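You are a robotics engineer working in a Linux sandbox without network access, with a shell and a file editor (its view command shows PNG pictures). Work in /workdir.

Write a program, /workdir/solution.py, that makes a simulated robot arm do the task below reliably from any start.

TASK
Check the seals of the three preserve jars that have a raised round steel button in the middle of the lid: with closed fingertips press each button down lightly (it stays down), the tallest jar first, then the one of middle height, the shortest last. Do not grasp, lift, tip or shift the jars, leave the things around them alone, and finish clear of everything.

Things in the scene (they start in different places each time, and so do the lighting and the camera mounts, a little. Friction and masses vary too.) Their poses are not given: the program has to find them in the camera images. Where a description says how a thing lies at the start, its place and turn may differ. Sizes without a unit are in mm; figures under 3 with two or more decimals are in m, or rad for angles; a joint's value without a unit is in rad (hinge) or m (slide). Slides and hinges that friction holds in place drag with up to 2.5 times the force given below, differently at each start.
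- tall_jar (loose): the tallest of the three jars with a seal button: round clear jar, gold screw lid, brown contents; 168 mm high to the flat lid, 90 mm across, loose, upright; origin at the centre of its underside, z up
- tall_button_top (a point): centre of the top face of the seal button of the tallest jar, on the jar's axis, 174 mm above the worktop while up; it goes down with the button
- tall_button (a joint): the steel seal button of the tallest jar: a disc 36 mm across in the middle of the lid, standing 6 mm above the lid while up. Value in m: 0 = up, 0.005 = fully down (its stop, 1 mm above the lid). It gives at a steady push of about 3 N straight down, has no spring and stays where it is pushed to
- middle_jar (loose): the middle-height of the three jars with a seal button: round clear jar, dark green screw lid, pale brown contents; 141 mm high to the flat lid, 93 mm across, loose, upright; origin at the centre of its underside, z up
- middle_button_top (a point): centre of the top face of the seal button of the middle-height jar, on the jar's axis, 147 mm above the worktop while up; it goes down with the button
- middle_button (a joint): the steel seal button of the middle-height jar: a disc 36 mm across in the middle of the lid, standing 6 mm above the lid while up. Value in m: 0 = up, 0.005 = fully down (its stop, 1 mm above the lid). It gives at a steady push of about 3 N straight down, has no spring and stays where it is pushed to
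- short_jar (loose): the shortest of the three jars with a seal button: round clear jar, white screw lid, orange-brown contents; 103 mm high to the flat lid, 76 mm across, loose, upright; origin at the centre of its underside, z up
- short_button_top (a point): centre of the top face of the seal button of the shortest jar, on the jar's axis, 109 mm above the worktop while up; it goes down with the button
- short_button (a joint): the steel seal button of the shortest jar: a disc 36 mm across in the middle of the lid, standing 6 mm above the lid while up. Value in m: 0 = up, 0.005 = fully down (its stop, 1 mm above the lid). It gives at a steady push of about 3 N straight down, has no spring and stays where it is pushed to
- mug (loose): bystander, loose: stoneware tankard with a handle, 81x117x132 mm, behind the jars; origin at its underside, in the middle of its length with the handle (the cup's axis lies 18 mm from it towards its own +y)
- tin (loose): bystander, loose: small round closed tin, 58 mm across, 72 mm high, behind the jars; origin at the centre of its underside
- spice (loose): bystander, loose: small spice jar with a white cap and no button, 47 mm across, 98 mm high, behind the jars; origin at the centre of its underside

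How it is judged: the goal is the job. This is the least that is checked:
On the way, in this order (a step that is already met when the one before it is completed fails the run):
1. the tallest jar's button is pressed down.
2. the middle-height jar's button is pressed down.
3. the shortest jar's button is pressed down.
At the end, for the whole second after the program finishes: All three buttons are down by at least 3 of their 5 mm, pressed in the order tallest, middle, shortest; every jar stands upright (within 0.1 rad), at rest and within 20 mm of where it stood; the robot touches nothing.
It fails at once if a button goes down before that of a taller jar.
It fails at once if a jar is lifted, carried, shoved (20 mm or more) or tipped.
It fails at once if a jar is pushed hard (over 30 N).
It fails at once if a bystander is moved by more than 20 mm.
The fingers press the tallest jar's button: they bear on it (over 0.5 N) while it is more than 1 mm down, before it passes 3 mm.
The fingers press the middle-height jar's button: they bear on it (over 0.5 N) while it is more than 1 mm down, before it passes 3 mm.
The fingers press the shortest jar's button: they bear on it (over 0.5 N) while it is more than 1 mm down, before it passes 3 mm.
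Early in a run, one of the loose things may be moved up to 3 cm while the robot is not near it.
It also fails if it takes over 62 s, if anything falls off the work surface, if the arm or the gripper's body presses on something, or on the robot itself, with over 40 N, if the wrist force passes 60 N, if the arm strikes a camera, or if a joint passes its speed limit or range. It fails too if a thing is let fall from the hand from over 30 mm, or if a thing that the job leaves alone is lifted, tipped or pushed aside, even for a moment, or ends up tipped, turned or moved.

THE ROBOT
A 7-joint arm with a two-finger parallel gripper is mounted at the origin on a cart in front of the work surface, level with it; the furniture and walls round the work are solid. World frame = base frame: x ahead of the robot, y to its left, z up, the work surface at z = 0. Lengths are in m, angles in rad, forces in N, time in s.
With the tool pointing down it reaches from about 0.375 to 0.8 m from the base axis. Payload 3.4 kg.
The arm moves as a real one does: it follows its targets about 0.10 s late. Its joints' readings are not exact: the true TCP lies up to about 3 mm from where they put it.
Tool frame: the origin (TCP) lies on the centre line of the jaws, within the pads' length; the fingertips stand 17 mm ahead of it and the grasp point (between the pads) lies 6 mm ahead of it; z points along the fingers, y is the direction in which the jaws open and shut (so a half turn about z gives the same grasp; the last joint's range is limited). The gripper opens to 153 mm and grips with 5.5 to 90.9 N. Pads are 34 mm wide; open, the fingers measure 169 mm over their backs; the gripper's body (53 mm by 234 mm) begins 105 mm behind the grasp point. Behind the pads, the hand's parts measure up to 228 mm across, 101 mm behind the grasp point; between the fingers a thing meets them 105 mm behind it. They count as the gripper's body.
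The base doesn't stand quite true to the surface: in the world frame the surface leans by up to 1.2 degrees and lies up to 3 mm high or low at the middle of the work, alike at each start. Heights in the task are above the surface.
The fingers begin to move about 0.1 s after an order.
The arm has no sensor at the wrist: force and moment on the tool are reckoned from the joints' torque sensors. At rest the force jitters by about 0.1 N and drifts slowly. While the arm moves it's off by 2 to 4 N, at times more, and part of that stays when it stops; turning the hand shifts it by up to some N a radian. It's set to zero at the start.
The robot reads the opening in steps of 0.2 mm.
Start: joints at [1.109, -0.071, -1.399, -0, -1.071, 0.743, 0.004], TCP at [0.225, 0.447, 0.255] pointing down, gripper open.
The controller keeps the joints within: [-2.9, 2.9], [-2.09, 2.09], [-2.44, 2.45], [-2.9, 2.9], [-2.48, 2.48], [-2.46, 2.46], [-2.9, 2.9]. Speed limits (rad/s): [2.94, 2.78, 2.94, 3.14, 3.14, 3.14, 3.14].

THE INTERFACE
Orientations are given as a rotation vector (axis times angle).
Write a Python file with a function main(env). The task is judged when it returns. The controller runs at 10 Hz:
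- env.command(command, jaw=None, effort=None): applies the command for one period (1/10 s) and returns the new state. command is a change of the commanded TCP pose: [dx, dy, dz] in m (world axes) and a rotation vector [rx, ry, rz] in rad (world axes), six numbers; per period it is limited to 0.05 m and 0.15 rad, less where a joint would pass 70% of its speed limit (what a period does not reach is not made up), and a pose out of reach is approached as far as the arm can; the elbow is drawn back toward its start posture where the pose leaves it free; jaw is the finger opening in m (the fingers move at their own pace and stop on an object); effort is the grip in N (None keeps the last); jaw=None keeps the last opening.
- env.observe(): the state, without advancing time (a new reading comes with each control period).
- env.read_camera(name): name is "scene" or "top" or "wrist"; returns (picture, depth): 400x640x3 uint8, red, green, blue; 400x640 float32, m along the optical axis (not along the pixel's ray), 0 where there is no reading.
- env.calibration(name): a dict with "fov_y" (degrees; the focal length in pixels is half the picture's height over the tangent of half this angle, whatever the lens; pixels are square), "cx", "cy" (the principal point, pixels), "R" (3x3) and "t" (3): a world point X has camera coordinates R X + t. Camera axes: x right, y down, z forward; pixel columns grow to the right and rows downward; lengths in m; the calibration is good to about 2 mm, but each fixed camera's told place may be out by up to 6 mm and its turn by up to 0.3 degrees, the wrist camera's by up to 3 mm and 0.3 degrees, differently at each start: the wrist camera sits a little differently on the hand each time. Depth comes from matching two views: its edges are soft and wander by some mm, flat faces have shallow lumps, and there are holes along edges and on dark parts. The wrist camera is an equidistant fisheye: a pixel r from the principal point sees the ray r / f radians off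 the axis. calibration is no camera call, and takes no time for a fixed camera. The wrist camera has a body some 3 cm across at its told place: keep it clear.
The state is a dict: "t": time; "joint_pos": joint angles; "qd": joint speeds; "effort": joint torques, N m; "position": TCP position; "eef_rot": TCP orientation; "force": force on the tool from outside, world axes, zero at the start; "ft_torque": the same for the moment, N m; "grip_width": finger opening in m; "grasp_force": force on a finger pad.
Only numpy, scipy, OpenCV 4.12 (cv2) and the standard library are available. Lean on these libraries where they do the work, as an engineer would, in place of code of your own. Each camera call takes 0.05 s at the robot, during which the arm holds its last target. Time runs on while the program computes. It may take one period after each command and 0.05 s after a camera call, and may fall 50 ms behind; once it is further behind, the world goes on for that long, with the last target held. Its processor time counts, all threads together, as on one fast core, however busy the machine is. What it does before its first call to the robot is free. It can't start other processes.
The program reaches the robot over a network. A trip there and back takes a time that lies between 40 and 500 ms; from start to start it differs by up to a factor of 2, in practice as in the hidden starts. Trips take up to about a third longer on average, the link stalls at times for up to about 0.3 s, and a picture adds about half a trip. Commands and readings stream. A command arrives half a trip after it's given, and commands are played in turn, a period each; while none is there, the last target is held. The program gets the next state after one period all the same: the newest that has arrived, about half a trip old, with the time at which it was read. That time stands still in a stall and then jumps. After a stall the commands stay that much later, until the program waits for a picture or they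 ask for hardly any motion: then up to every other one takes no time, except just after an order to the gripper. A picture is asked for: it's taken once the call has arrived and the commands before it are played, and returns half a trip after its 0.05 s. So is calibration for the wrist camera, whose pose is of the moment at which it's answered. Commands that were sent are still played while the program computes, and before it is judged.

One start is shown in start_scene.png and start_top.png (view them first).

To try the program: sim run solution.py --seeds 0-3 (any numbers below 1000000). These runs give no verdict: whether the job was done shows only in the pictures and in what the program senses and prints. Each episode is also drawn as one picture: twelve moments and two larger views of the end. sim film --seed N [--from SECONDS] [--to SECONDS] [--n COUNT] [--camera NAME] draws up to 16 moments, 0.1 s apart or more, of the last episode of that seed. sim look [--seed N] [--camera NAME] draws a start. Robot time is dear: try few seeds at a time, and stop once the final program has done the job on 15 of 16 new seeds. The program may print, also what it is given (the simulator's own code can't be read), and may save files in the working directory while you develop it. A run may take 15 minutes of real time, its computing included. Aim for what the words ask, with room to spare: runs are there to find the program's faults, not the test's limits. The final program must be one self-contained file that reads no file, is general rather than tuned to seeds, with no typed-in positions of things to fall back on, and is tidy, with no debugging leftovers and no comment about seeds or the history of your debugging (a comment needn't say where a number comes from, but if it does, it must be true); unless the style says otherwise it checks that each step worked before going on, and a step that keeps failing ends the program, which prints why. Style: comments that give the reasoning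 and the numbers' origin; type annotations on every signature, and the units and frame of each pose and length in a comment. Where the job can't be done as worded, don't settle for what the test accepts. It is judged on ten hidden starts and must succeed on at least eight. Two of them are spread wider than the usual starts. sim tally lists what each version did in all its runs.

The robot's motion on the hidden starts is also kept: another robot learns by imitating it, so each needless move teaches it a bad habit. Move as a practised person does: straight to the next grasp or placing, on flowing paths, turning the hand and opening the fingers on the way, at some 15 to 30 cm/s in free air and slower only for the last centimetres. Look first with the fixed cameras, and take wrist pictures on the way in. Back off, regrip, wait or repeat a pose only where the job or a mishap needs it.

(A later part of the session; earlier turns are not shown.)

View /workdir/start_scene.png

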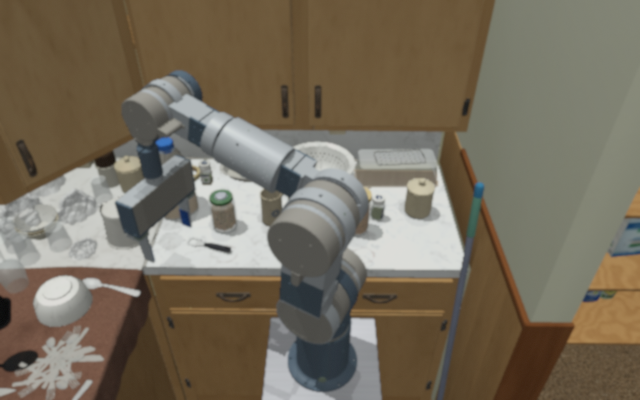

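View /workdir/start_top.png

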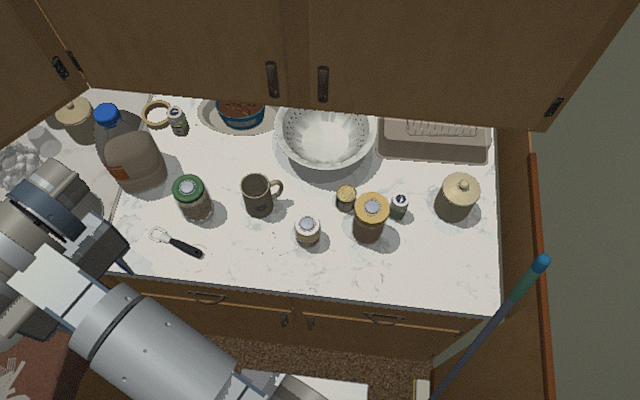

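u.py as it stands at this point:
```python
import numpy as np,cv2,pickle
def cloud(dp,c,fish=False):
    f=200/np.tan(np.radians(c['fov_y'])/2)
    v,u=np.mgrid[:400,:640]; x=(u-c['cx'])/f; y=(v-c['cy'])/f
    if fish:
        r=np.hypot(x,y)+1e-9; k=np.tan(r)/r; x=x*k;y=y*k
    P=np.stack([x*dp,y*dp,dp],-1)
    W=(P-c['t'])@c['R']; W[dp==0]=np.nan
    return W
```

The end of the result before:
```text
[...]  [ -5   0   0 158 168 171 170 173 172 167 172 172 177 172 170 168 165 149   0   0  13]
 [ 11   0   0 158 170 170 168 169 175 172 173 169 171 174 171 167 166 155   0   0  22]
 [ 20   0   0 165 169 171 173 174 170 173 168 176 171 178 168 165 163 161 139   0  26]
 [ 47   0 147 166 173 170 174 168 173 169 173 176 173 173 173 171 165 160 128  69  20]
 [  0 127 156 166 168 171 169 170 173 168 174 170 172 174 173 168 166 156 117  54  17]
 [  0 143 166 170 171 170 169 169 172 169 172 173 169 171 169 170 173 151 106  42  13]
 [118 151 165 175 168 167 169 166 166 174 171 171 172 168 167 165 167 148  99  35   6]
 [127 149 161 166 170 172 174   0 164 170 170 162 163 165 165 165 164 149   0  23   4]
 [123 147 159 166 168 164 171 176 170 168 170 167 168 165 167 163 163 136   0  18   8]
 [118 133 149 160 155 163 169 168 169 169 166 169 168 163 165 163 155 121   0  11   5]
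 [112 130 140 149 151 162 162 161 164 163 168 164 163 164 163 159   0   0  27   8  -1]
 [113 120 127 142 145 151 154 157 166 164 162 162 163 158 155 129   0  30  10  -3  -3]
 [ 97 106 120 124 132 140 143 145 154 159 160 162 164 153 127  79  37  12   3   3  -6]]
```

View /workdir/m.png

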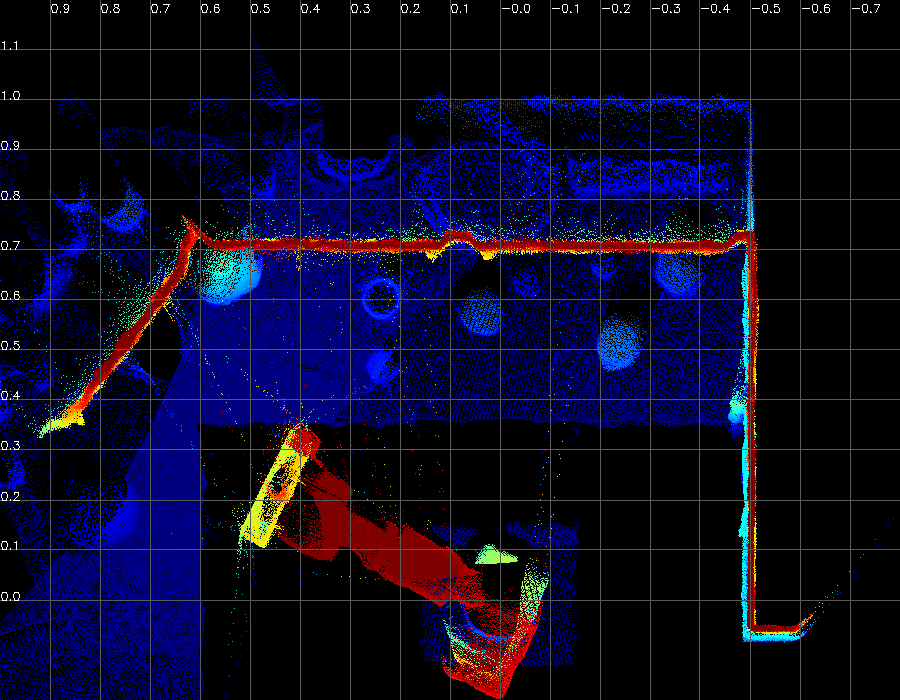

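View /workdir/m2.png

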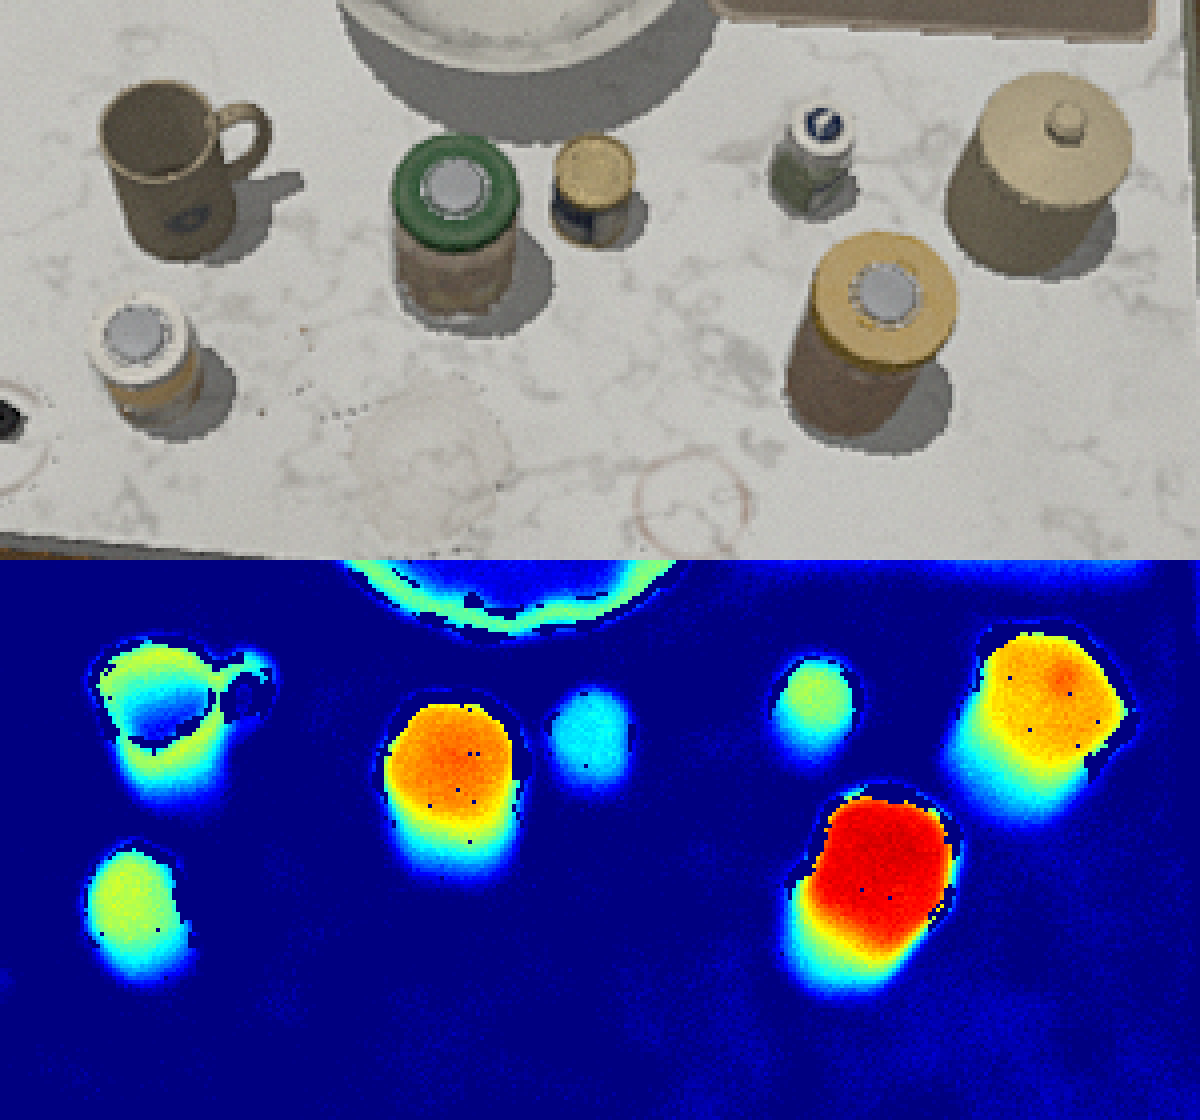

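```bash
cd /workdir; python3 -c "
from u import *
from scipy.spatial.transform import Rotation as Ro
ims=[np.zeros((800,700,3),'u1') for _ in range(2)]
for f in ('c0.pkl','c1.pkl'):
  d=pickle.load(open(f,'rb'))
  s=d['s']; R=Ro.from_rotvec(s['eef_rot']).as_matrix()
  for n in ('scene','top','wrist'):
    (im,dp),c=d[n]; W=cloud(dp,c,n=='wrist'); ok=np.isfinite(W[...,0]); P=W[ok]; col=im[ok]
    if n!='wrist':
      h=P[(P[:,0]>.6)&(P[:,0]<.692)&(P[:,2]>.33)&(abs(P[:,1])<.3)]; print(n,len(h),np.percentile(h,[2,50,98],axis=0).round(3).tolist())
      h=P[(P[:,0]>.66)&(P[:,0]<.73)&(P[:,2]>.25)&(abs(P[:,1]+.2)<.1)]; print('  door',np.percentile(h,[.5,50,98],axis=0).round(3).tolist())
    T=(P-s['position'])@R
    k=(abs(T[:,1])<.16)&(T[:,0]>-.19)&(T[:,0]<.5)&(T[:,2]<.05)&(T[:,2]>-.74); T=T[k]; col=col[k]
    cc={'scene':(0,255,0),'top':(0,0,255),'wrist':(255,255,0)}[n]
    ims[0][((T[:,2]+.75)*1000).astype(int),((T[:,0]+.2)*1000).astype(int)]=cc
    k=T[:,0]<.12
    ims[1][((T[k,2]+.75)*1000).astype(int),((T[k,1]+.3)*1000).astype(int)]=cc
for im in ims:
  for a in range(0,800,50): cv2.line(im,(a,0),(a,800),(70,70,70)); cv2.line(im,(0,a),(700,a),(70,70,70)); cv2.putText(im,str(750-a),(0,a),0,.4,(255,255,255))
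cv2.line(ims[0],(200,0),(200,800),(255,255,255));cv2.line(ims[1],(300,0),(300,800),(255,255,255))
cv2.imwrite('m.png',np.hstack(ims))
"
```

View /workdir/m.png

```bash
cd /workdir; for s in 6 7 8 9 10 11 12 13 14 15 16 17; do sim look --seed $s --camera top; done >/dev/null; python3 -c "
import cv2,numpy as np
ims=[cv2.imread(f'pics/look_{i}.png')[90:310,130:560] for i in range(5,17)]
cv2.imwrite('m2.png',np.vstack([np.hstack(ims[i:i+3]) for i in range(0,12,3)]))"; sim tally
```

View /workdir/m2.png

```text
scene 272 [[0.642, -0.055, 0.355], [0.688, 0.037, 0.432], [0.692, 0.274, 0.496]]
  door [[0.694, -0.299, 0.333], [0.707, -0.198, 0.562], [0.718, -0.104, 0.732]]
top 178 [[0.681, 0.02, 0.402], [0.687, 0.031, 0.436], [0.692, 0.143, 0.471]]
  door [[0.702, -0.299, 0.345], [0.709, -0.203, 0.56], [0.715, -0.104, 0.686]]
scene 327 [[0.633, -0.223, 0.364], [0.689, 0.043, 0.442], [0.692, 0.296, 0.689]]
  door [[0.693, -0.299, 0.336], [0.706, -0.2, 0.581], [0.718, -0.104, 0.758]]
top 394 [[0.676, 0.025, 0.385], [0.686, 0.04, 0.444], [0.692, 0.154, 0.477]]
  door [[0.695, -0.299, 0.326], [0.703, -0.201, 0.528], [0.709, -0.104, 0.644]]
```

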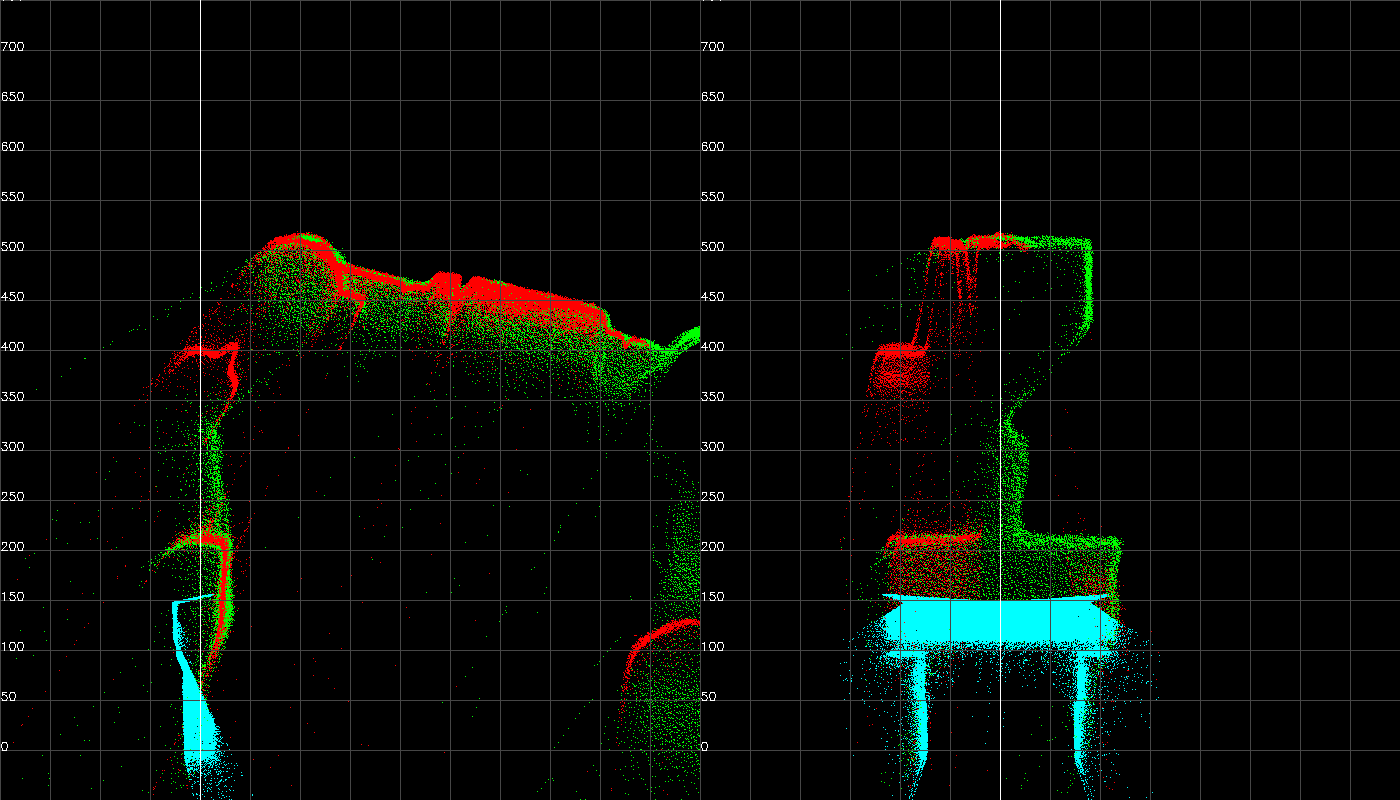

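```text
version 1, cap.py: 2 runs, on seeds 0-1; peak wrist force 0 N, highest fall 0 mm, largest shift of a thing to be left alone 0 mm
The program as it stands hasn't run.
```

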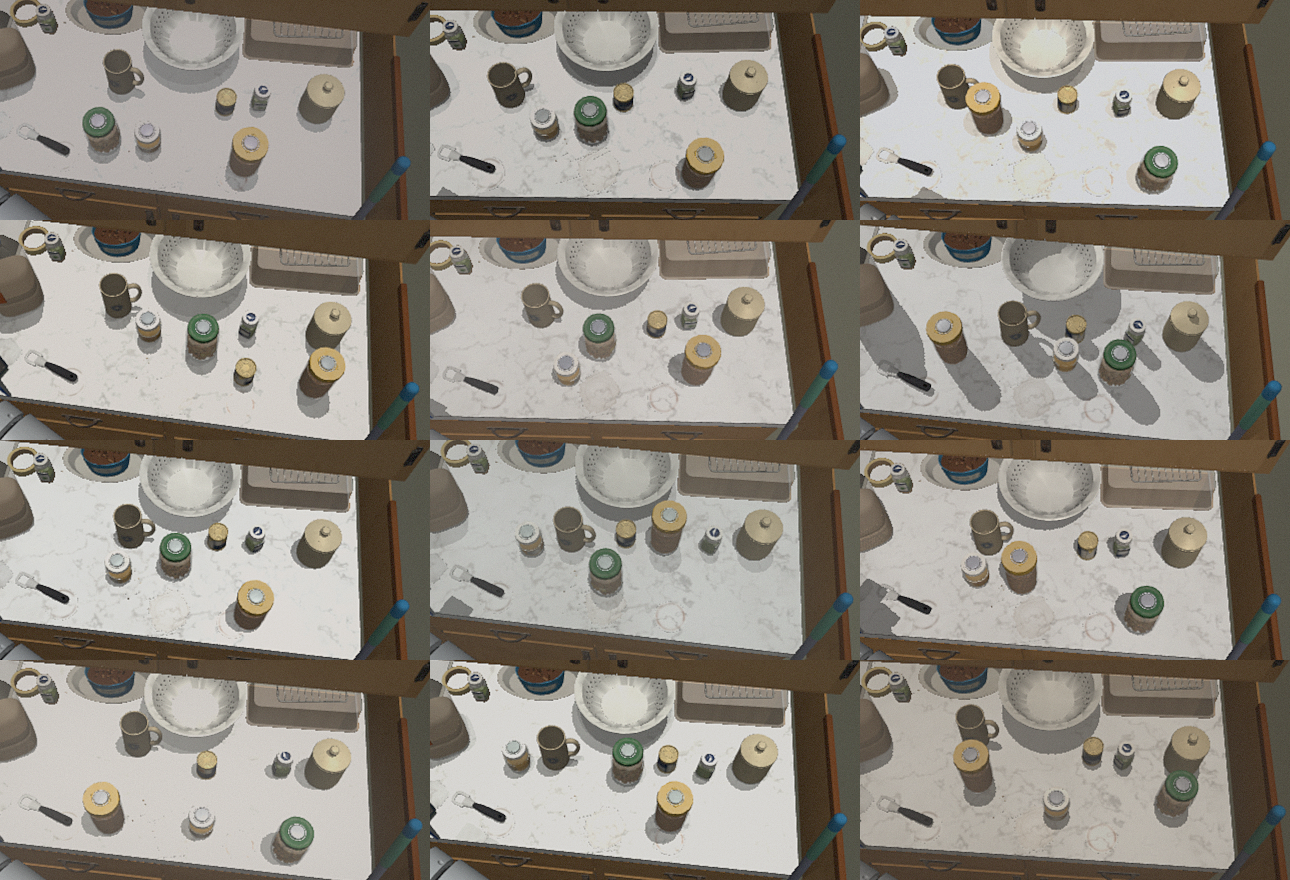

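```bash
cd /workdir; cat > part1.py <<'E'
"""Press the seal buttons of three preserve jars, tallest first.

The top camera finds the jars and the furniture round them. The closed hand
then swings from button to button, takes one wrist picture on each way in and
presses straight down until it feels the button's stop.

Unless a comment says otherwise, lengths are in m, angles in rad, forces in N,
and points and orientations are in the world (base) frame.
"""
from __future__ import annotations

from dataclasses import dataclass
from typing import Any

import cv2
import numpy as np
from scipy.interpolate import BSpline
from scipy.spatial import cKDTree
from scipy.spatial.transform import Rotation, Slerp

UP = np.array([0.0, 0.0, 1.0])
PERIOD = 0.1  # s, the controller's period

# The button, from the task description.
BUTTON_RADIUS = 0.018
BUTTON_RISE = 0.006  # its top above the lid while up
BUTTON_STROKE = 0.005


class StepFailed(Exception):
    """A step did not work, and the job cannot go on."""


@dataclass(frozen=True)
class Jar:
    """A jar as the task describes it."""

    name: str
    height: float  # m, worktop to the flat lid
    radius: float  # m
    hues: tuple[float, float] | None  # the lid's hue range in degrees; None = white


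JARS = (  # in pressing order
    Jar("tall", 0.168, 0.045, (25.0, 65.0)),  # gold
    Jar("middle", 0.141, 0.0465, (80.0, 180.0)),  # green
    Jar("short", 0.103, 0.038, None),
)


# ------------------------------------------------------------------ seeing


@dataclass
class View:
    """One colour and depth picture, and the camera's pose when it was taken."""

    colour: np.ndarray
    depth: np.ndarray  # m along the optical axis, 0 = no reading
    lens: dict[str, Any]  # the calibration; only fov_y, cx and cy are used
    fisheye: bool
    axes: np.ndarray  # 3x3, the camera's axes as columns, world frame
    origin: np.ndarray  # m, world frame

    @property
    def focal(self) -> float:
        """Focal length in pixels."""
        return self.depth.shape[0] / 2 / np.tan(np.radians(self.lens["fov_y"]) / 2)

    def pixels(self, points: np.ndarray) -> np.ndarray:
        """Column and row at which world points (m) appear."""
        local = (points - self.origin) @ self.axes
        slope = local[..., :2] / local[..., 2:]
        if self.fisheye:
            tangent = np.linalg.norm(slope, axis=-1, keepdims=True) + 1e-9
            slope = slope * np.arctan(tangent) / tangent
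        return slope * self.focal + (self.lens["cx"], self.lens["cy"])

    def cloud(self) -> np.ndarray:
        """World points (m) of a pinhole picture, without holes and depth edges."""
        # Soft depth edges smear points through empty air. A step of 6 cm
        # within 3x3 pixels marks them, yet keeps walls seen at a slant.
        step = cv2.morphologyEx(self.depth, cv2.MORPH_GRADIENT, np.ones((3, 3), np.uint8))
        rows, cols = np.nonzero((self.depth > 0) & (step < 0.06))
        rays = np.column_stack([(cols - self.lens["cx"]) / self.focal,
                                (rows - self.lens["cy"]) / self.focal, np.ones(len(rows))])
        return (rays * self.depth[rows, cols, None]) @ self.axes.T + self.origin

    def resample(self, points: np.ndarray) -> tuple[np.ndarray, np.ndarray]:
        """Look along the rays through a grid of world points (m).

        Returns the colour seen (RGB, 0 to 1) and how far above each point the
        ray meets a surface (m, world z; NaN where there is no reading).
        """
        pixels = self.pixels(points).astype(np.float32)
        colour = cv2.remap(self.colour, pixels, None, cv2.INTER_LINEAR)
        depth = cv2.remap(self.depth, pixels, None, cv2.INTER_NEAREST)
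        rays = points - self.origin
        above = rays[..., 2] * (depth / (rays @ self.axes[:, 2]) - 1)
        return colour.astype(np.float32) / 255, np.where(depth > 0, above, np.nan)


def camera_pose(calibration: dict[str, Any]) -> tuple[np.ndarray, np.ndarray]:
    """A camera's axes (3x3, as columns) and origin (m) in the world frame."""
    axes = np.asarray(calibration["R"]).T
    return axes, -axes @ np.asarray(calibration["t"])


def fit_worktop(cloud: np.ndarray) -> np.ndarray:
    """The worktop as (a, b, c) of z = a x + b y + c, in m, world frame."""
    # It leans by up to 1.2 degrees, so it lies within 25 mm of z = 0. The
    # robot's cart is level with it, hence only points beyond the inner reach.
    points = cloud[(np.abs(cloud[:, 2]) < 0.025) & (cloud[:, 0] > 0.375)][::5]
    if len(points) < 500:
        raise StepFailed("the top camera does not see the worktop")
    design = np.column_stack([points[:, :2], np.ones(len(points))])
    keep = np.ones(len(points), bool)
    for band in (0.012, 0.008, 0.005, 0.005):  # m; sheds the feet of things
        plane = np.linalg.lstsq(design[keep], points[keep, 2], rcond=None)[0]
        keep = np.abs(design @ plane - points[:, 2]) < band
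    return plane


def ring_mean(image: np.ndarray, inner: float, outer: float, cell: float) -> np.ndarray:
    """Mean of an image over a ring round each cell; radii and cell size in m."""
    reach = int(np.ceil(outer / cell))
    distance = np.hypot(*np.mgrid[-reach:reach + 1, -reach:reach + 1]) * cell
    ring = ((distance >= inner) & (distance <= outer)).astype(np.float32)
    return cv2.filter2D(image.astype(np.float32), -1, ring / ring.sum())


def rim_strength(colour: np.ndarray, cell: float) -> np.ndarray:
    """How clearly a button-sized circular edge surrounds each cell (size in m)."""
    smooth = cv2.GaussianBlur(colour, (0, 0), 0.001 / cell)
    across = cv2.Sobel(smooth, cv2.CV_32F, 1, 0)
    down = cv2.Sobel(smooth, cv2.CV_32F, 0, 1)
    # The root keeps one strong stray edge from outvoting a whole faint circle.
    edges = np.sqrt(np.sqrt((across ** 2 + down ** 2).sum(axis=-1)))
    rim = ring_mean(edges, BUTTON_RADIUS - 0.0015, BUTTON_RADIUS + 0.0015, cell)
    return rim - ring_mean(edges, 0.0, BUTTON_RADIUS - 0.004, cell)


def find_button(view: View, jar: Jar, worktop: np.ndarray, centre: np.ndarray,
                half_size: tuple[float, float], cell: float) -> np.ndarray | None:
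    """Centre of the top of a jar's button (m, world frame), or None if not seen.

    The picture is resampled on the plane at that button's height, within
    centre +- half_size (m, world x and y) in cells of the given size (m).
    There the lid and the button are true circles of known size.
    """
    x, y = np.meshgrid(*(np.arange(c - h, c + h, cell) for c, h in zip(centre, half_size)))
    z = worktop[0] * x + worktop[1] * y + worktop[2] + jar.height + BUTTON_RISE
    grid = np.dstack([x, y, z])
    colour, above = view.resample(grid)

    # The jars' heights differ by 27 mm or more, so +-12 mm tells them apart.
    level = np.abs(above + BUTTON_RISE / 2) < 0.012
    hue, saturation, _ = cv2.split(cv2.cvtColor(colour, cv2.COLOR_RGB2HSV))
    grey = saturation < 0.2
    painted = grey if jar.hues is None else ~grey & (hue > jar.hues[0]) & (hue < jar.hues[1])

    # A grey disc within a lid of the right colour, height and width. The
    # width sets the short jar apart from the spice jar, which is as high.
    lid = (BUTTON_RADIUS + 0.006, jar.radius - 0.005)
    fits = ((ring_mean(level & grey, 0.0, BUTTON_RADIUS - 0.004, cell) > 0.7)
            & (ring_mean(level & painted, *lid, cell) > 0.5))
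    score = np.where(fits, rim_strength(colour, cell), 0.0)
    best = np.unravel_index(np.argmax(score), score.shape)
    print("DBG", jar.name, "score %.3f"%score[best], "disc %.2f lid %.2f"%(ring_mean(level & grey, 0.0, BUTTON_RADIUS - 0.004, cell)[best], ring_mean(level & painted, *lid, cell)[best]), "2nd %.3f"%np.where(np.hypot(x-x[best],y-y[best])>.04,score,0).max())
    if score[best] < 0.1:
        return None

    # The height comes from the lid, which is wider than the button and so
    # averages out more of the depth's lumps; the point then slides along its ray.
    distance = np.hypot(x - x[best], y - y[best])
    rise = np.median(above[level & (distance > lid[0]) & (distance < lid[1])]) + BUTTON_RISE
    ray = grid[best] - view.origin
    return grid[best] + ray * rise / ray[2]
E
cat > t1.py <<'E'
from part1 import *
import pickle,time
for f in ('c0.pkl','c1.pkl'):
    d=pickle.load(open(f,'rb')); (im,dp),c=d['top']
    t=time.time()
    v=View(im,dp,c,False,*camera_pose(c)); P=v.cloud(); w=fit_worktop(P); print(w,time.time()-t)
    for j in JARS: print(find_button(v,j,w,np.array([.57,0]),(.23,.5),.002),time.time()-t)
E
python3 t1.py
```

```text
[-0.00597647 -0.0115516   0.00176996] 0.02003622055053711
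DBG tall score 0.477 disc 1.00 lid 0.68 2nd 0.000
[ 0.51857686 -0.23826698  0.17411187] 0.06157231330871582
DBG middle score 0.638 disc 0.99 lid 0.52 2nd 0.000
[0.57797678 0.03599825 0.14494811] 0.09868645668029785
DBG short score 0.000 disc 0.00 lid 0.20 2nd 0.000
None 0.13416695594787598
[-0.00437963 -0.00822138 -0.00308272] 0.012175559997558594
DBG tall score 0.463 disc 1.00 lid 0.60 2nd 0.000
[0.49431868 0.07005821 0.16741566] 0.051238059997558594
DBG middle score 0.589 disc 1.00 lid 0.55 2nd 0.000
[ 0.47985074 -0.35789005  0.14513384] 0.08848214149475098
DBG short score 0.450 disc 1.00 lid 0.51 2nd 0.000
[0.56899819 0.28654927 0.09888903] 0.12713408470153809
```

```bash
cd /workdir; cat > t2.py <<'E'
from part1 import *
import pickle
rows=[]
for f,ps in (('c0.pkl',[(.5186,-.2383),(.578,.036),(.463,.224)]),('c1.pkl',[(.494,.070),(.48,-.358),(.569,.2865)])):
    d=pickle.load(open(f,'rb')); (im,dp),c=d['top']
    v=View(im,dp,c,False,*camera_pose(c)); P=v.cloud(); w=fit_worktop(P)
    row=[]
    for j,p in zip(JARS,ps):
        x,y=np.meshgrid(p[0]+np.arange(-.06,.06,.0005),p[1]+np.arange(-.06,.06,.0005))
        z=w[0]*x+w[1]*y+w[2]+j.height+.006
        col,ab=v.resample(np.dstack([x,y,z]))
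        hsv=cv2.cvtColor(col,cv2.COLOR_RGB2HSV); r=np.hypot(x-p[0],y-p[1])
        print(j.name,[(a,np.median(hsv[(r>a/1e3)&(r<a/1e3+.004)],0).round(2).tolist(),round(np.nanmedian(ab[(r>a/1e3)&(r<a/1e3+.004)])*1e3)) for a in (5,22,26,30,34,38)])
        a=(col[...,::-1]*255).astype('u1').copy(); b=cv2.applyColorMap((np.clip(np.nan_to_num(ab,nan=-1)/.04+.6,0,1)*255).astype('u1'),2)
        for i in (a,b):
            for rr in (36,60,80): cv2.circle(i,(120,120),rr,(0,0,0))
        row.append(np.vstack([a,b]))
    rows.append(np.hstack(row))
cv2.imwrite('m.png',np.hstack(rows))
E
python3 t2.py
```

View /workdir/m.png

```text
tall [(5, [200.0, 0.009999999776482582, 0.5799999833106995], -2), (22, [40.29999923706055, 0.4000000059604645, 0.6600000262260437], -6), (26, [40.380001068115234, 0.4099999964237213, 0.6800000071525574], -7), (30, [40.310001373291016, 0.4099999964237213, 0.6800000071525574], -10), (34, [40.29999923706055, 0.4099999964237213, 0.6800000071525574], -13), (38, [40.33000183105469, 0.38999998569488525, 0.6899999976158142], -13)]
middle [(5, [210.0, 0.009999999776482582, 0.5899999737739563], 0), (22, [127.5, 0.27000001072883606, 0.3700000047683716], -5), (26, [124.44000244140625, 0.3100000023841858, 0.36000001430511475], -7), (30, [117.69000244140625, 0.25999999046325684, 0.3799999952316284], -8), (34, [115.19999694824219, 0.23999999463558197, 0.38999998569488525], -7), (38, [109.41000366210938, 0.17000000178813934, 0.4000000059604645], -10)]
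short [(5, [204.0, 0.019999999552965164, 0.6000000238418579], -2), (22, [46.150001525878906, 0.05000000074505806, 0.6700000166893005], -8), (26, [42.86000061035156, 0.05999999865889549, 0.6100000143051147], -11), (30, [41.540000915527344, 0.07000000029802322, 0.6499999761581421], -21), (34, [41.540000915527344, 0.07000000029802322, 0.7099999785423279], -37), (38, [45.0, 0.05000000074505806, 0.7300000190734863], -67)]
tall [(5, [120.0, 0.009999999776482582, 0.550000011920929], 3), (22, [40.0, 0.41999998688697815, 0.6800000071525574], -5), (26, [40.0, 0.4300000071525574, 0.6899999976158142], -7), (30, [39.75, 0.4300000071525574, 0.6899999976158142], -9), (34, [39.75, 0.4300000071525574, 0.6899999976158142], -9), (38, [40.0, 0.4099999964237213, 0.699999988079071], -10)]
middle [(5, [100.0, 0.019999999552965164, 0.550000011920929], -2), (22, [122.13999938964844, 0.28999999165534973, 0.3700000047683716], -4), (26, [120.0, 0.3100000023841858, 0.3700000047683716], -5), (30, [115.19999694824219, 0.2800000011920929, 0.3799999952316284], -7), (34, [110.52999877929688, 0.25999999046325684, 0.38999998569488525], -8), (38, [102.22000122070312, 0.20999999344348907, 0.4099999964237213], -11)]
short [(5, [100.0, 0.019999999552965164, 0.550000011920929], -1), (22, [43.33000183105469, 0.09000000357627869, 0.75], -8), (26, [42.349998474121094, 0.09000000357627869, 0.7599999904632568], -12), (30, [43.63999938964844, 0.09000000357627869, 0.7699999809265137], -27), (34, [43.63999938964844, 0.07999999821186066, 0.75], -53), (38, [42.86000061035156, 0.07000000029802322, 0.75], -82)]
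```

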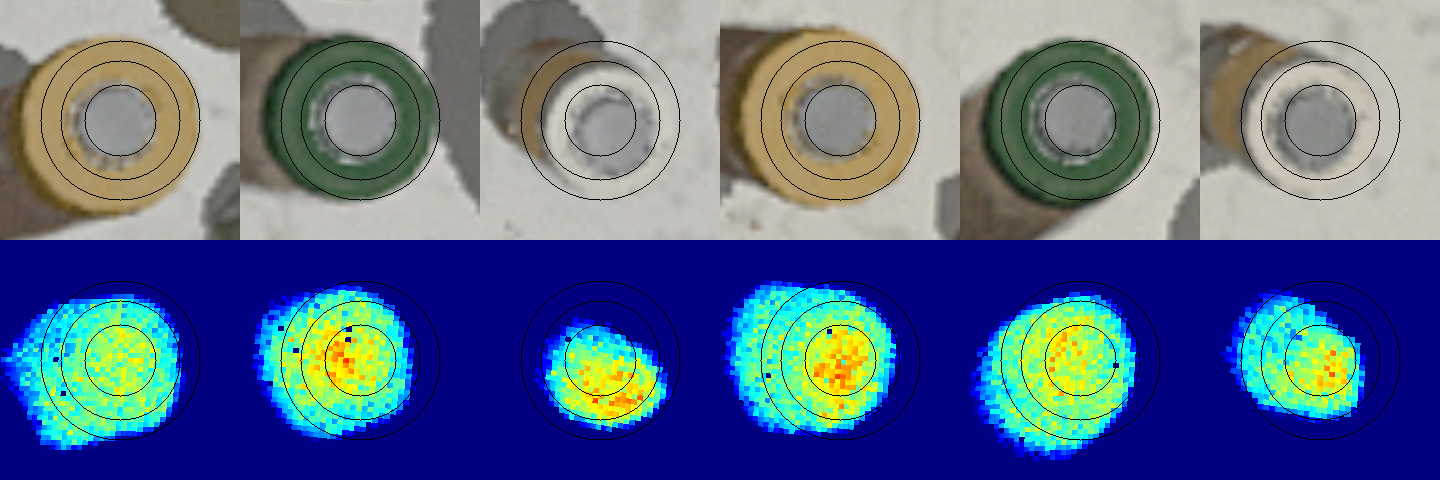

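```bash
cd /workdir; python3 - <<'E'
s=open('part1.py').read()
a=s.index('    # The jars\' heights differ')
s=s[:a]+'''    # The jars' heights differ by 27 mm or more, so +-12 mm tells them apart.
    # The spice jar is as high as the short jar, but too narrow to fill this disc.
    level = np.abs(above + BUTTON_RISE / 2) < 0.012
    filled = ring_mean(level, 0.0, BUTTON_RADIUS + 0.006, cell)

    # The lid's colour is judged against the grey button, which cancels the
    # lighting; it must be nearer to this jar's lid than to the other two.
    tint = (ring_mean(colour, BUTTON_RADIUS + 0.005, jar.radius - 0.008, cell)
            / (ring_mean(colour, 0.0, BUTTON_RADIUS - 0.004, cell) + 0.01))
    tint /= tint.mean(axis=-1, keepdims=True) + 1e-6
    nearest = np.argmin([((tint - other.tint) ** 2).sum(axis=-1) for other in JARS], axis=0)

    score = np.where((filled > 0.7) & (nearest == JARS.index(jar)), rim_strength(colour, cell), 0.0)
    best = np.unravel_index(np.argmax(score), score.shape)
    print("DBG", jar.name, "score %.3f"%score[best], "fill %.2f"%filled[best], tint[best].round(2), "2nd %.3f"%np.where(np.hypot(x-x[best],y-y[best])>.04,score,0).max())
    if score[best] < 0.1:
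        return None

    # Slide the point along its ray to the height measured on the button.
    face = np.hypot(x - x[best], y - y[best]) < BUTTON_RADIUS - 0.006
    ray = grid[best] - view.origin
    return grid[best] + ray * np.median(above[face & level]) / ray[2]
'''
s=s.replace('''    hues: tuple[float, float] | None  # the lid's hue range in degrees; None = white''','''    tint: tuple[float, float, float]  # the lid's RGB over the button's, scaled to mean 1''')
s=s.replace('(25.0, 65.0))','(1.2, 1.05, 0.75))').replace('(80.0, 180.0))','(0.9, 1.2, 0.9))').replace('0.038, None),','0.038, (1.03, 1.0, 0.97)),  # white')
open('part1.py','w').write(s)
E
python3 t1.py
cat > part2.py <<'E'


# ---------------------------------------------------------------- planning

# The hand in the tool frame (m). Widths are from the task description; the
# body's far end and the wrist housing were measured in the depth pictures.
FINGERTIP = np.array([0.017, 0.008, 0.017])  # a corner of the closed fingertips
BODY = np.array([(x, y, z) for x in (-0.027, 0.027) for y in np.linspace(-0.117, 0.117, 7)
                 for z in (-0.095, -0.155, -0.215)])
FINGERS = (0.0, 0.0, -0.065)  # centre of a 30 mm ball round their upper part
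WRIST = (0.0, 0.0, -0.36)  # where the housing of the sixth joint crosses the tool axis

# Fingers down and jaws along the counter, so that the wide body lies parallel
# to the cupboards and the wrist camera is on the far side of the fingers.
UPRIGHT = Rotation.from_rotvec([0.0, np.pi, 0.0])


def tcp_for(point: np.ndarray, rotation: Rotation) -> np.ndarray:
    """TCP position (m) that puts the lowest part of the fingertips at a point (m)."""
    # Held upright they touch with their middle; from some 5 degrees of lean, with an edge.
    return point - rotation.apply(FINGERTIP * np.tanh(rotation.inv().apply(-UP) / 0.05))


class Surroundings:
    """What stands on and round the worktop, as the top camera saw it."""

    def __init__(self, cloud: np.ndarray, tcp: np.ndarray, camera: np.ndarray) -> None:
        """cloud, tcp at the time of the picture: m, world frame. camera: m, tool frame."""
        # The arm lies in the upright plane from the base to the TCP, and no
        # part of it is more than 0.17 m from there.
        along = np.clip(cloud[:, :2] @ tcp[:2] / (tcp[:2] @ tcp[:2]), 0.0, 1.0)
        from_arm = np.linalg.norm(cloud[:, :2] - along[:, None] * tcp[:2], axis=1)
        self.points = cloud[(from_arm > 0.17) & (cloud[:, 2] > 0.04)][::3]
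        self.tree = cKDTree(self.points, balanced_tree=False)
        # The hand as balls: centres in the tool frame and radii (m).
        self.centres = np.vstack([BODY, FINGERS, camera, WRIST, WRIST, WRIST])
        self.radii = np.r_[np.zeros(len(BODY)), 0.03, 0.02, 0.055, 0.055, 0.055]

    def clearance(self, point: np.ndarray, rotations: Rotation) -> np.ndarray:
        """Room (m) round the hand for each of some orientations, fingertips at point (m)."""
        centres = (tcp_for(point, rotations)[:, None]
                   + self.centres @ rotations.as_matrix().transpose(0, 2, 1))
        # The housing juts out 125 mm to the arm's right, however the hand is turned.
        right = np.cross(point, UP) / np.hypot(*point[:2])
        centres[:, -2:] += np.outer((0.045, 0.09), right)
        distance = self.tree.query(centres, distance_upper_bound=0.11)[0]
        return (np.minimum(distance, 0.11) - self.radii).min(axis=1)

    def hand_rotation(self, points: list[np.ndarray], preferred: Rotation, room: float) -> Rotation:
        """The orientation nearest the preferred one that leaves room (m) at all points (m).

        The hand may turn about its axis and lean back towards the base, which
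        draws the wrist and its camera away from the cupboards and the wall.
        """
        right = np.cross(points[0], UP) / np.hypot(*points[0][:2])
        leans, turns = np.radians(np.mgrid[0:26:5, -60:61:15]).reshape(2, -1, 1)
        options = Rotation.concatenate([
            preferred,
            Rotation.from_rotvec(leans * right) * Rotation.from_rotvec(turns * UP) * UPRIGHT])
        clearance = np.min([self.clearance(point, options) for point in points], axis=0)
        # A centimetre of missing room weighs as much as half a radian of turning.
        cost = (options * preferred.inv()).magnitude() + 50 * np.maximum(room - clearance, 0.0)
        best = int(np.argmin(cost))
        print("DBG pose", np.degrees([leans[best-1,0],turns[best-1,0]]).round() if best else "pref", "clear %.3f"%clearance[best])
        if clearance[best] < 0.005:
            raise StepFailed(f"no room for the hand at {points[0].round(3)}")
        return options[best]

    def highest(self, start: np.ndarray, end: np.ndarray) -> float:
        """Top (m, world z) of what stands on the worktop along a way between two points (m)."""
        way = (end - start)[:2]
        offset = self.points[:, :2] - start[:2]
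        along = np.clip(offset @ way / (way @ way + 1e-9), 0.0, 1.0)
        # 70 mm covers the fingers' width, the camera's error and a thing moved
        # by 30 mm. What is higher than 0.25 m hangs on the wall or leans on it.
        near = np.linalg.norm(offset - along[:, None] * way, axis=1) < 0.07
        return float(self.points[near & (self.points[:, 2] < 0.25), 2].max(initial=0.0))


# ------------------------------------------------------------------ moving

CRUISE_SPEED = 0.28  # m/s
ACCELERATION = 0.6  # m/s^2
TURN_SPEED = 0.9  # rad/s, well under the controller's 1.5


class Arm:
    """Moves the fingertips and keeps track of the commanded pose."""

    def __init__(self, env: Any) -> None:
        self.env = env
        self.state = env.observe()
        self.tcp = np.array(self.state["position"])  # commanded, m
        self.rotation = Rotation.from_rotvec(self.state["eef_rot"])  # commanded

    @property
    def tip(self) -> np.ndarray:
        """Commanded position (m) of the lowest part of the fingertips."""
        return self.tcp - tcp_for(np.zeros(3), self.rotation)

    def step(self, tip: np.ndarray, rotation: Rotation) -> None:
        """Command one period's move to a fingertip position (m), with the jaws shut."""
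        tcp = tcp_for(tip, rotation)
        change = np.r_[tcp - self.tcp, (rotation * self.rotation.inv()).as_rotvec()]
        self.state = self.env.command(change, jaw=0.0, effort=20.0)
        self.tcp, self.rotation = tcp, rotation

    def glide(self, corners: list[np.ndarray], rotation: Rotation, end_speed: float) -> None:
        """Move the fingertips along a polyline (m) with its corners rounded off.

        The hand turns to the given orientation on the way; end_speed is in m/s.
        """
        corners = [self.tip, *corners]
        degree = min(2, len(corners) - 1)
        knots = np.r_[[0.0] * degree, np.linspace(0, 1, len(corners) - degree + 1), [1.0] * degree]
        path = BSpline(knots, np.array(corners), degree)(np.linspace(0, 1, 200))
        run = np.r_[0.0, np.cumsum(np.linalg.norm(np.diff(path, axis=0), axis=1))]
        speed = np.minimum.reduce([np.full_like(run, CRUISE_SPEED),
                                   np.sqrt(0.03 ** 2 + 2 * ACCELERATION * run),
                                   np.sqrt(end_speed ** 2 + 2 * ACCELERATION * (run[-1] - run))])
        time = np.r_[0.0, np.cumsum(2 * np.diff(run) / (speed[1:] + speed[:-1]))]
        turn = Slerp([0, 1], Rotation.concatenate([self.rotation, rotation]))
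        # The eased turn below peaks at 1.5 times its mean rate.
        duration = max(time[-1], 1.5 * (rotation * self.rotation.inv()).magnitude() / TURN_SPEED)
        for share in np.linspace(0, 1, int(np.ceil(duration / PERIOD)) + 1)[1:]:
            tip = np.array([np.interp(share * time[-1], time, axis) for axis in path.T])
            self.step(tip, turn(min(share ** 2 * (3 - 2 * share), 1.0)))
E
cat > exp1.py <<'E'

import pickle
def main(env):
    L=[];pics=[]
    arm=Arm(env)
    c=env.calibration('top'); top=View(*env.read_camera('top'),c,False,*camera_pose(c))
    cw=env.calibration('wrist'); A,o=camera_pose(cw)
    A=arm.rotation.inv().as_matrix()@A; o=arm.rotation.inv().apply(o-arm.tcp)
    P=top.cloud(); w=fit_worktop(P); S=Surroundings(P,arm.tcp,o)
    B=[find_button(top,j,w,np.array([.57,0]),(.23,.5),.002) for j in JARS]
    st=arm.step
    def step(t,r):
        st(t,r); L.append((arm.state,arm.tcp.copy(),arm.rotation.as_rotvec()))
    arm.step=step
    def pic(j,b):
        im,dp=env.read_camera('wrist'); s=env.observe()
        R=Rotation.from_rotvec(s['eef_rot'])
        v=View(im,dp,cw,True,R.as_matrix()@A,s['position']+R.apply(o))
        p=find_button(v,j,w,b[:2],(.06,.06),.001)
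        print('pic t',s['t'],L[-1][0]['t'],'cmd-obs',((arm.tcp-s['position'])*1e3).round(1),p, None if p is None else ((p-b)*1e3).round(1))
        pics.append((im,dp,s,arm.tcp.copy(),len(L)))
        return p
    for j,b in list(zip(JARS,B))[:3]:
        z=max(S.highest(arm.tip,b),b[2])+.035
        d=b-arm.tip; d[2]=0; d/=np.linalg.norm(d)
        look=b-.06*d; look[2]=z
        R=S.hand_rotation([b,look],UPRIGHT,.045)
        up=arm.tip.copy(); up[2]=max(z,up[2])
        arm.glide([up,up*.7+look*.3,look],R,.05)
        p=pic(j,b)
        for i in range(3): arm.step(arm.tip,R)
        p=pic(j,b)
        if p is None: p=b
        arm.glide([np.r_[p[:2],z],p+.010*UP],R,.02)
        for i in range(3): arm.step(arm.tip,R)
        pic(j,b)
        f0=arm.state['force'].copy(); sp={'tall':.0005,'middle':.001,'short':.001}[j.name]
        for i in range(60):
            arm.step(arm.tip-sp*UP,R); s=arm.state
            off=arm.tip[2]-arm.tcp[2]-p[2]
            print('%.2f cmd %.1f obs %.1f'%(s['t'],(arm.tcp[2]+off)*1e3,(s['position'][2]+off)*1e3),(s['force']-f0).round(1))
            if s['force'][2]-f0[2]>11 or arm.tip[2]<p[2]-.012: break
        for i in range(4):
            arm.step(arm.tip,R); s=arm.state
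            print('%.2f hold %.1f obs %.1f'%(s['t'],(arm.tcp[2]+off)*1e3,(s['position'][2]+off)*1e3),(s['force']-f0).round(1))
    arm.glide([arm.tip+.06*UP],R,.02)
    pic(j,b)
    pickle.dump(dict(L=L,pics=pics,cw=cw,A=A,o=o,w=w,B=B,top=(top.colour,top.depth,c)),open('e1.pkl','wb'))
E
cat part1.py part2.py > lib.py; cat lib.py exp1.py > dev.py
cat > t3.py <<'E'
from lib import *
import pickle,time
for f in ('c0.pkl','c1.pkl'):
    d=pickle.load(open(f,'rb')); (im,dp),c=d['top']
    v=View(im,dp,c,False,*camera_pose(c)); P=v.cloud(); w=fit_worktop(P)
    t=time.time();S=Surroundings(P,d['s']['position'],np.array([-.0665,-.0015,-.19])); print(len(S.points),time.time()-t)
    for j in JARS:
        b=find_button(v,j,w,np.array([.57,0]),(.23,.5),.002); t=time.time()
        S.hand_rotation([b,b+.06*UP],UPRIGHT,.045); print(b,time.time()-t,S.highest(d['s']['position'],b))
E
python3 t3.py
```

```text
[-0.00597647 -0.0115516   0.00176996] 0.022326231002807617
DBG tall score 0.477 fill 1.00 [1.23 1.06 0.72] 2nd 0.000
[ 0.51909194 -0.23850538  0.17294077] 0.08840417861938477
DBG middle score 0.638 fill 0.99 [0.91 1.19 0.9 ] 2nd 0.000
[0.57797923 0.03599843 0.14494299] 0.15819859504699707
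DBG short score 0.520 fill 0.91 [1.03 1.01 0.96] 2nd 0.000
[0.47184533 0.23391822 0.10565712] 0.22176837921142578
[-0.00437963 -0.00822138 -0.00308272] 0.01517939567565918
DBG tall score 0.463 fill 1.00 [1.24 1.05 0.72] 2nd 0.000
[0.49300346 0.06981799 0.17056291] 0.07887578010559082
DBG middle score 0.589 fill 1.00 [0.92 1.18 0.9 ] 2nd 0.000
[ 0.48071544 -0.35852702  0.14295833] 0.1383192539215088
DBG short score 0.542 fill 0.92 [1.04 1.   0.95] 2nd 0.000
[0.5705465  0.29030359 0.09984236] 0.2000584602355957
38909 0.017574787139892578
DBG tall score 0.477 fill 1.00 [1.23 1.06 0.72] 2nd 0.000
DBG pose pref clear 0.048
[ 0.51909194 -0.23850538  0.17294077] 0.10939788818359375 0.17753690041549564
DBG middle score 0.638 fill 0.99 [0.91 1.19 0.9 ] 2nd 0.000
DBG pose [15.  0.] clear 0.045
[0.57797923 0.03599843 0.14494299] 0.0462183952331543 0.15412310407498153
DBG short score 0.520 fill 0.91 [1.03 1.01 0.96] 2nd 0.000
DBG pose pref clear 0.046
[0.47184533 0.23391822 0.10565712] 0.02495265007019043 0.11241368350103764
37818 0.014075994491577148
DBG tall score 0.463 fill 1.00 [1.24 1.05 0.72] 2nd 0.000
DBG pose pref clear 0.048
[0.49300346 0.06981799 0.17056291] 0.058138370513916016 0.1747996839800281
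DBG middle score 0.589 fill 1.00 [0.92 1.18 0.9 ] 2nd 0.000
DBG pose [25. 15.] clear 0.043
[ 0.48071544 -0.35852702  0.14295833] 0.07802200317382812 0.15041655639535434
DBG short score 0.542 fill 0.92 [1.04 1.   0.95] 2nd 0.000
DBG pose [10.  0.] clear 0.045
[0.5705465  0.29030359 0.09984236] 0.04327988624572754 0.10847801037937699
```

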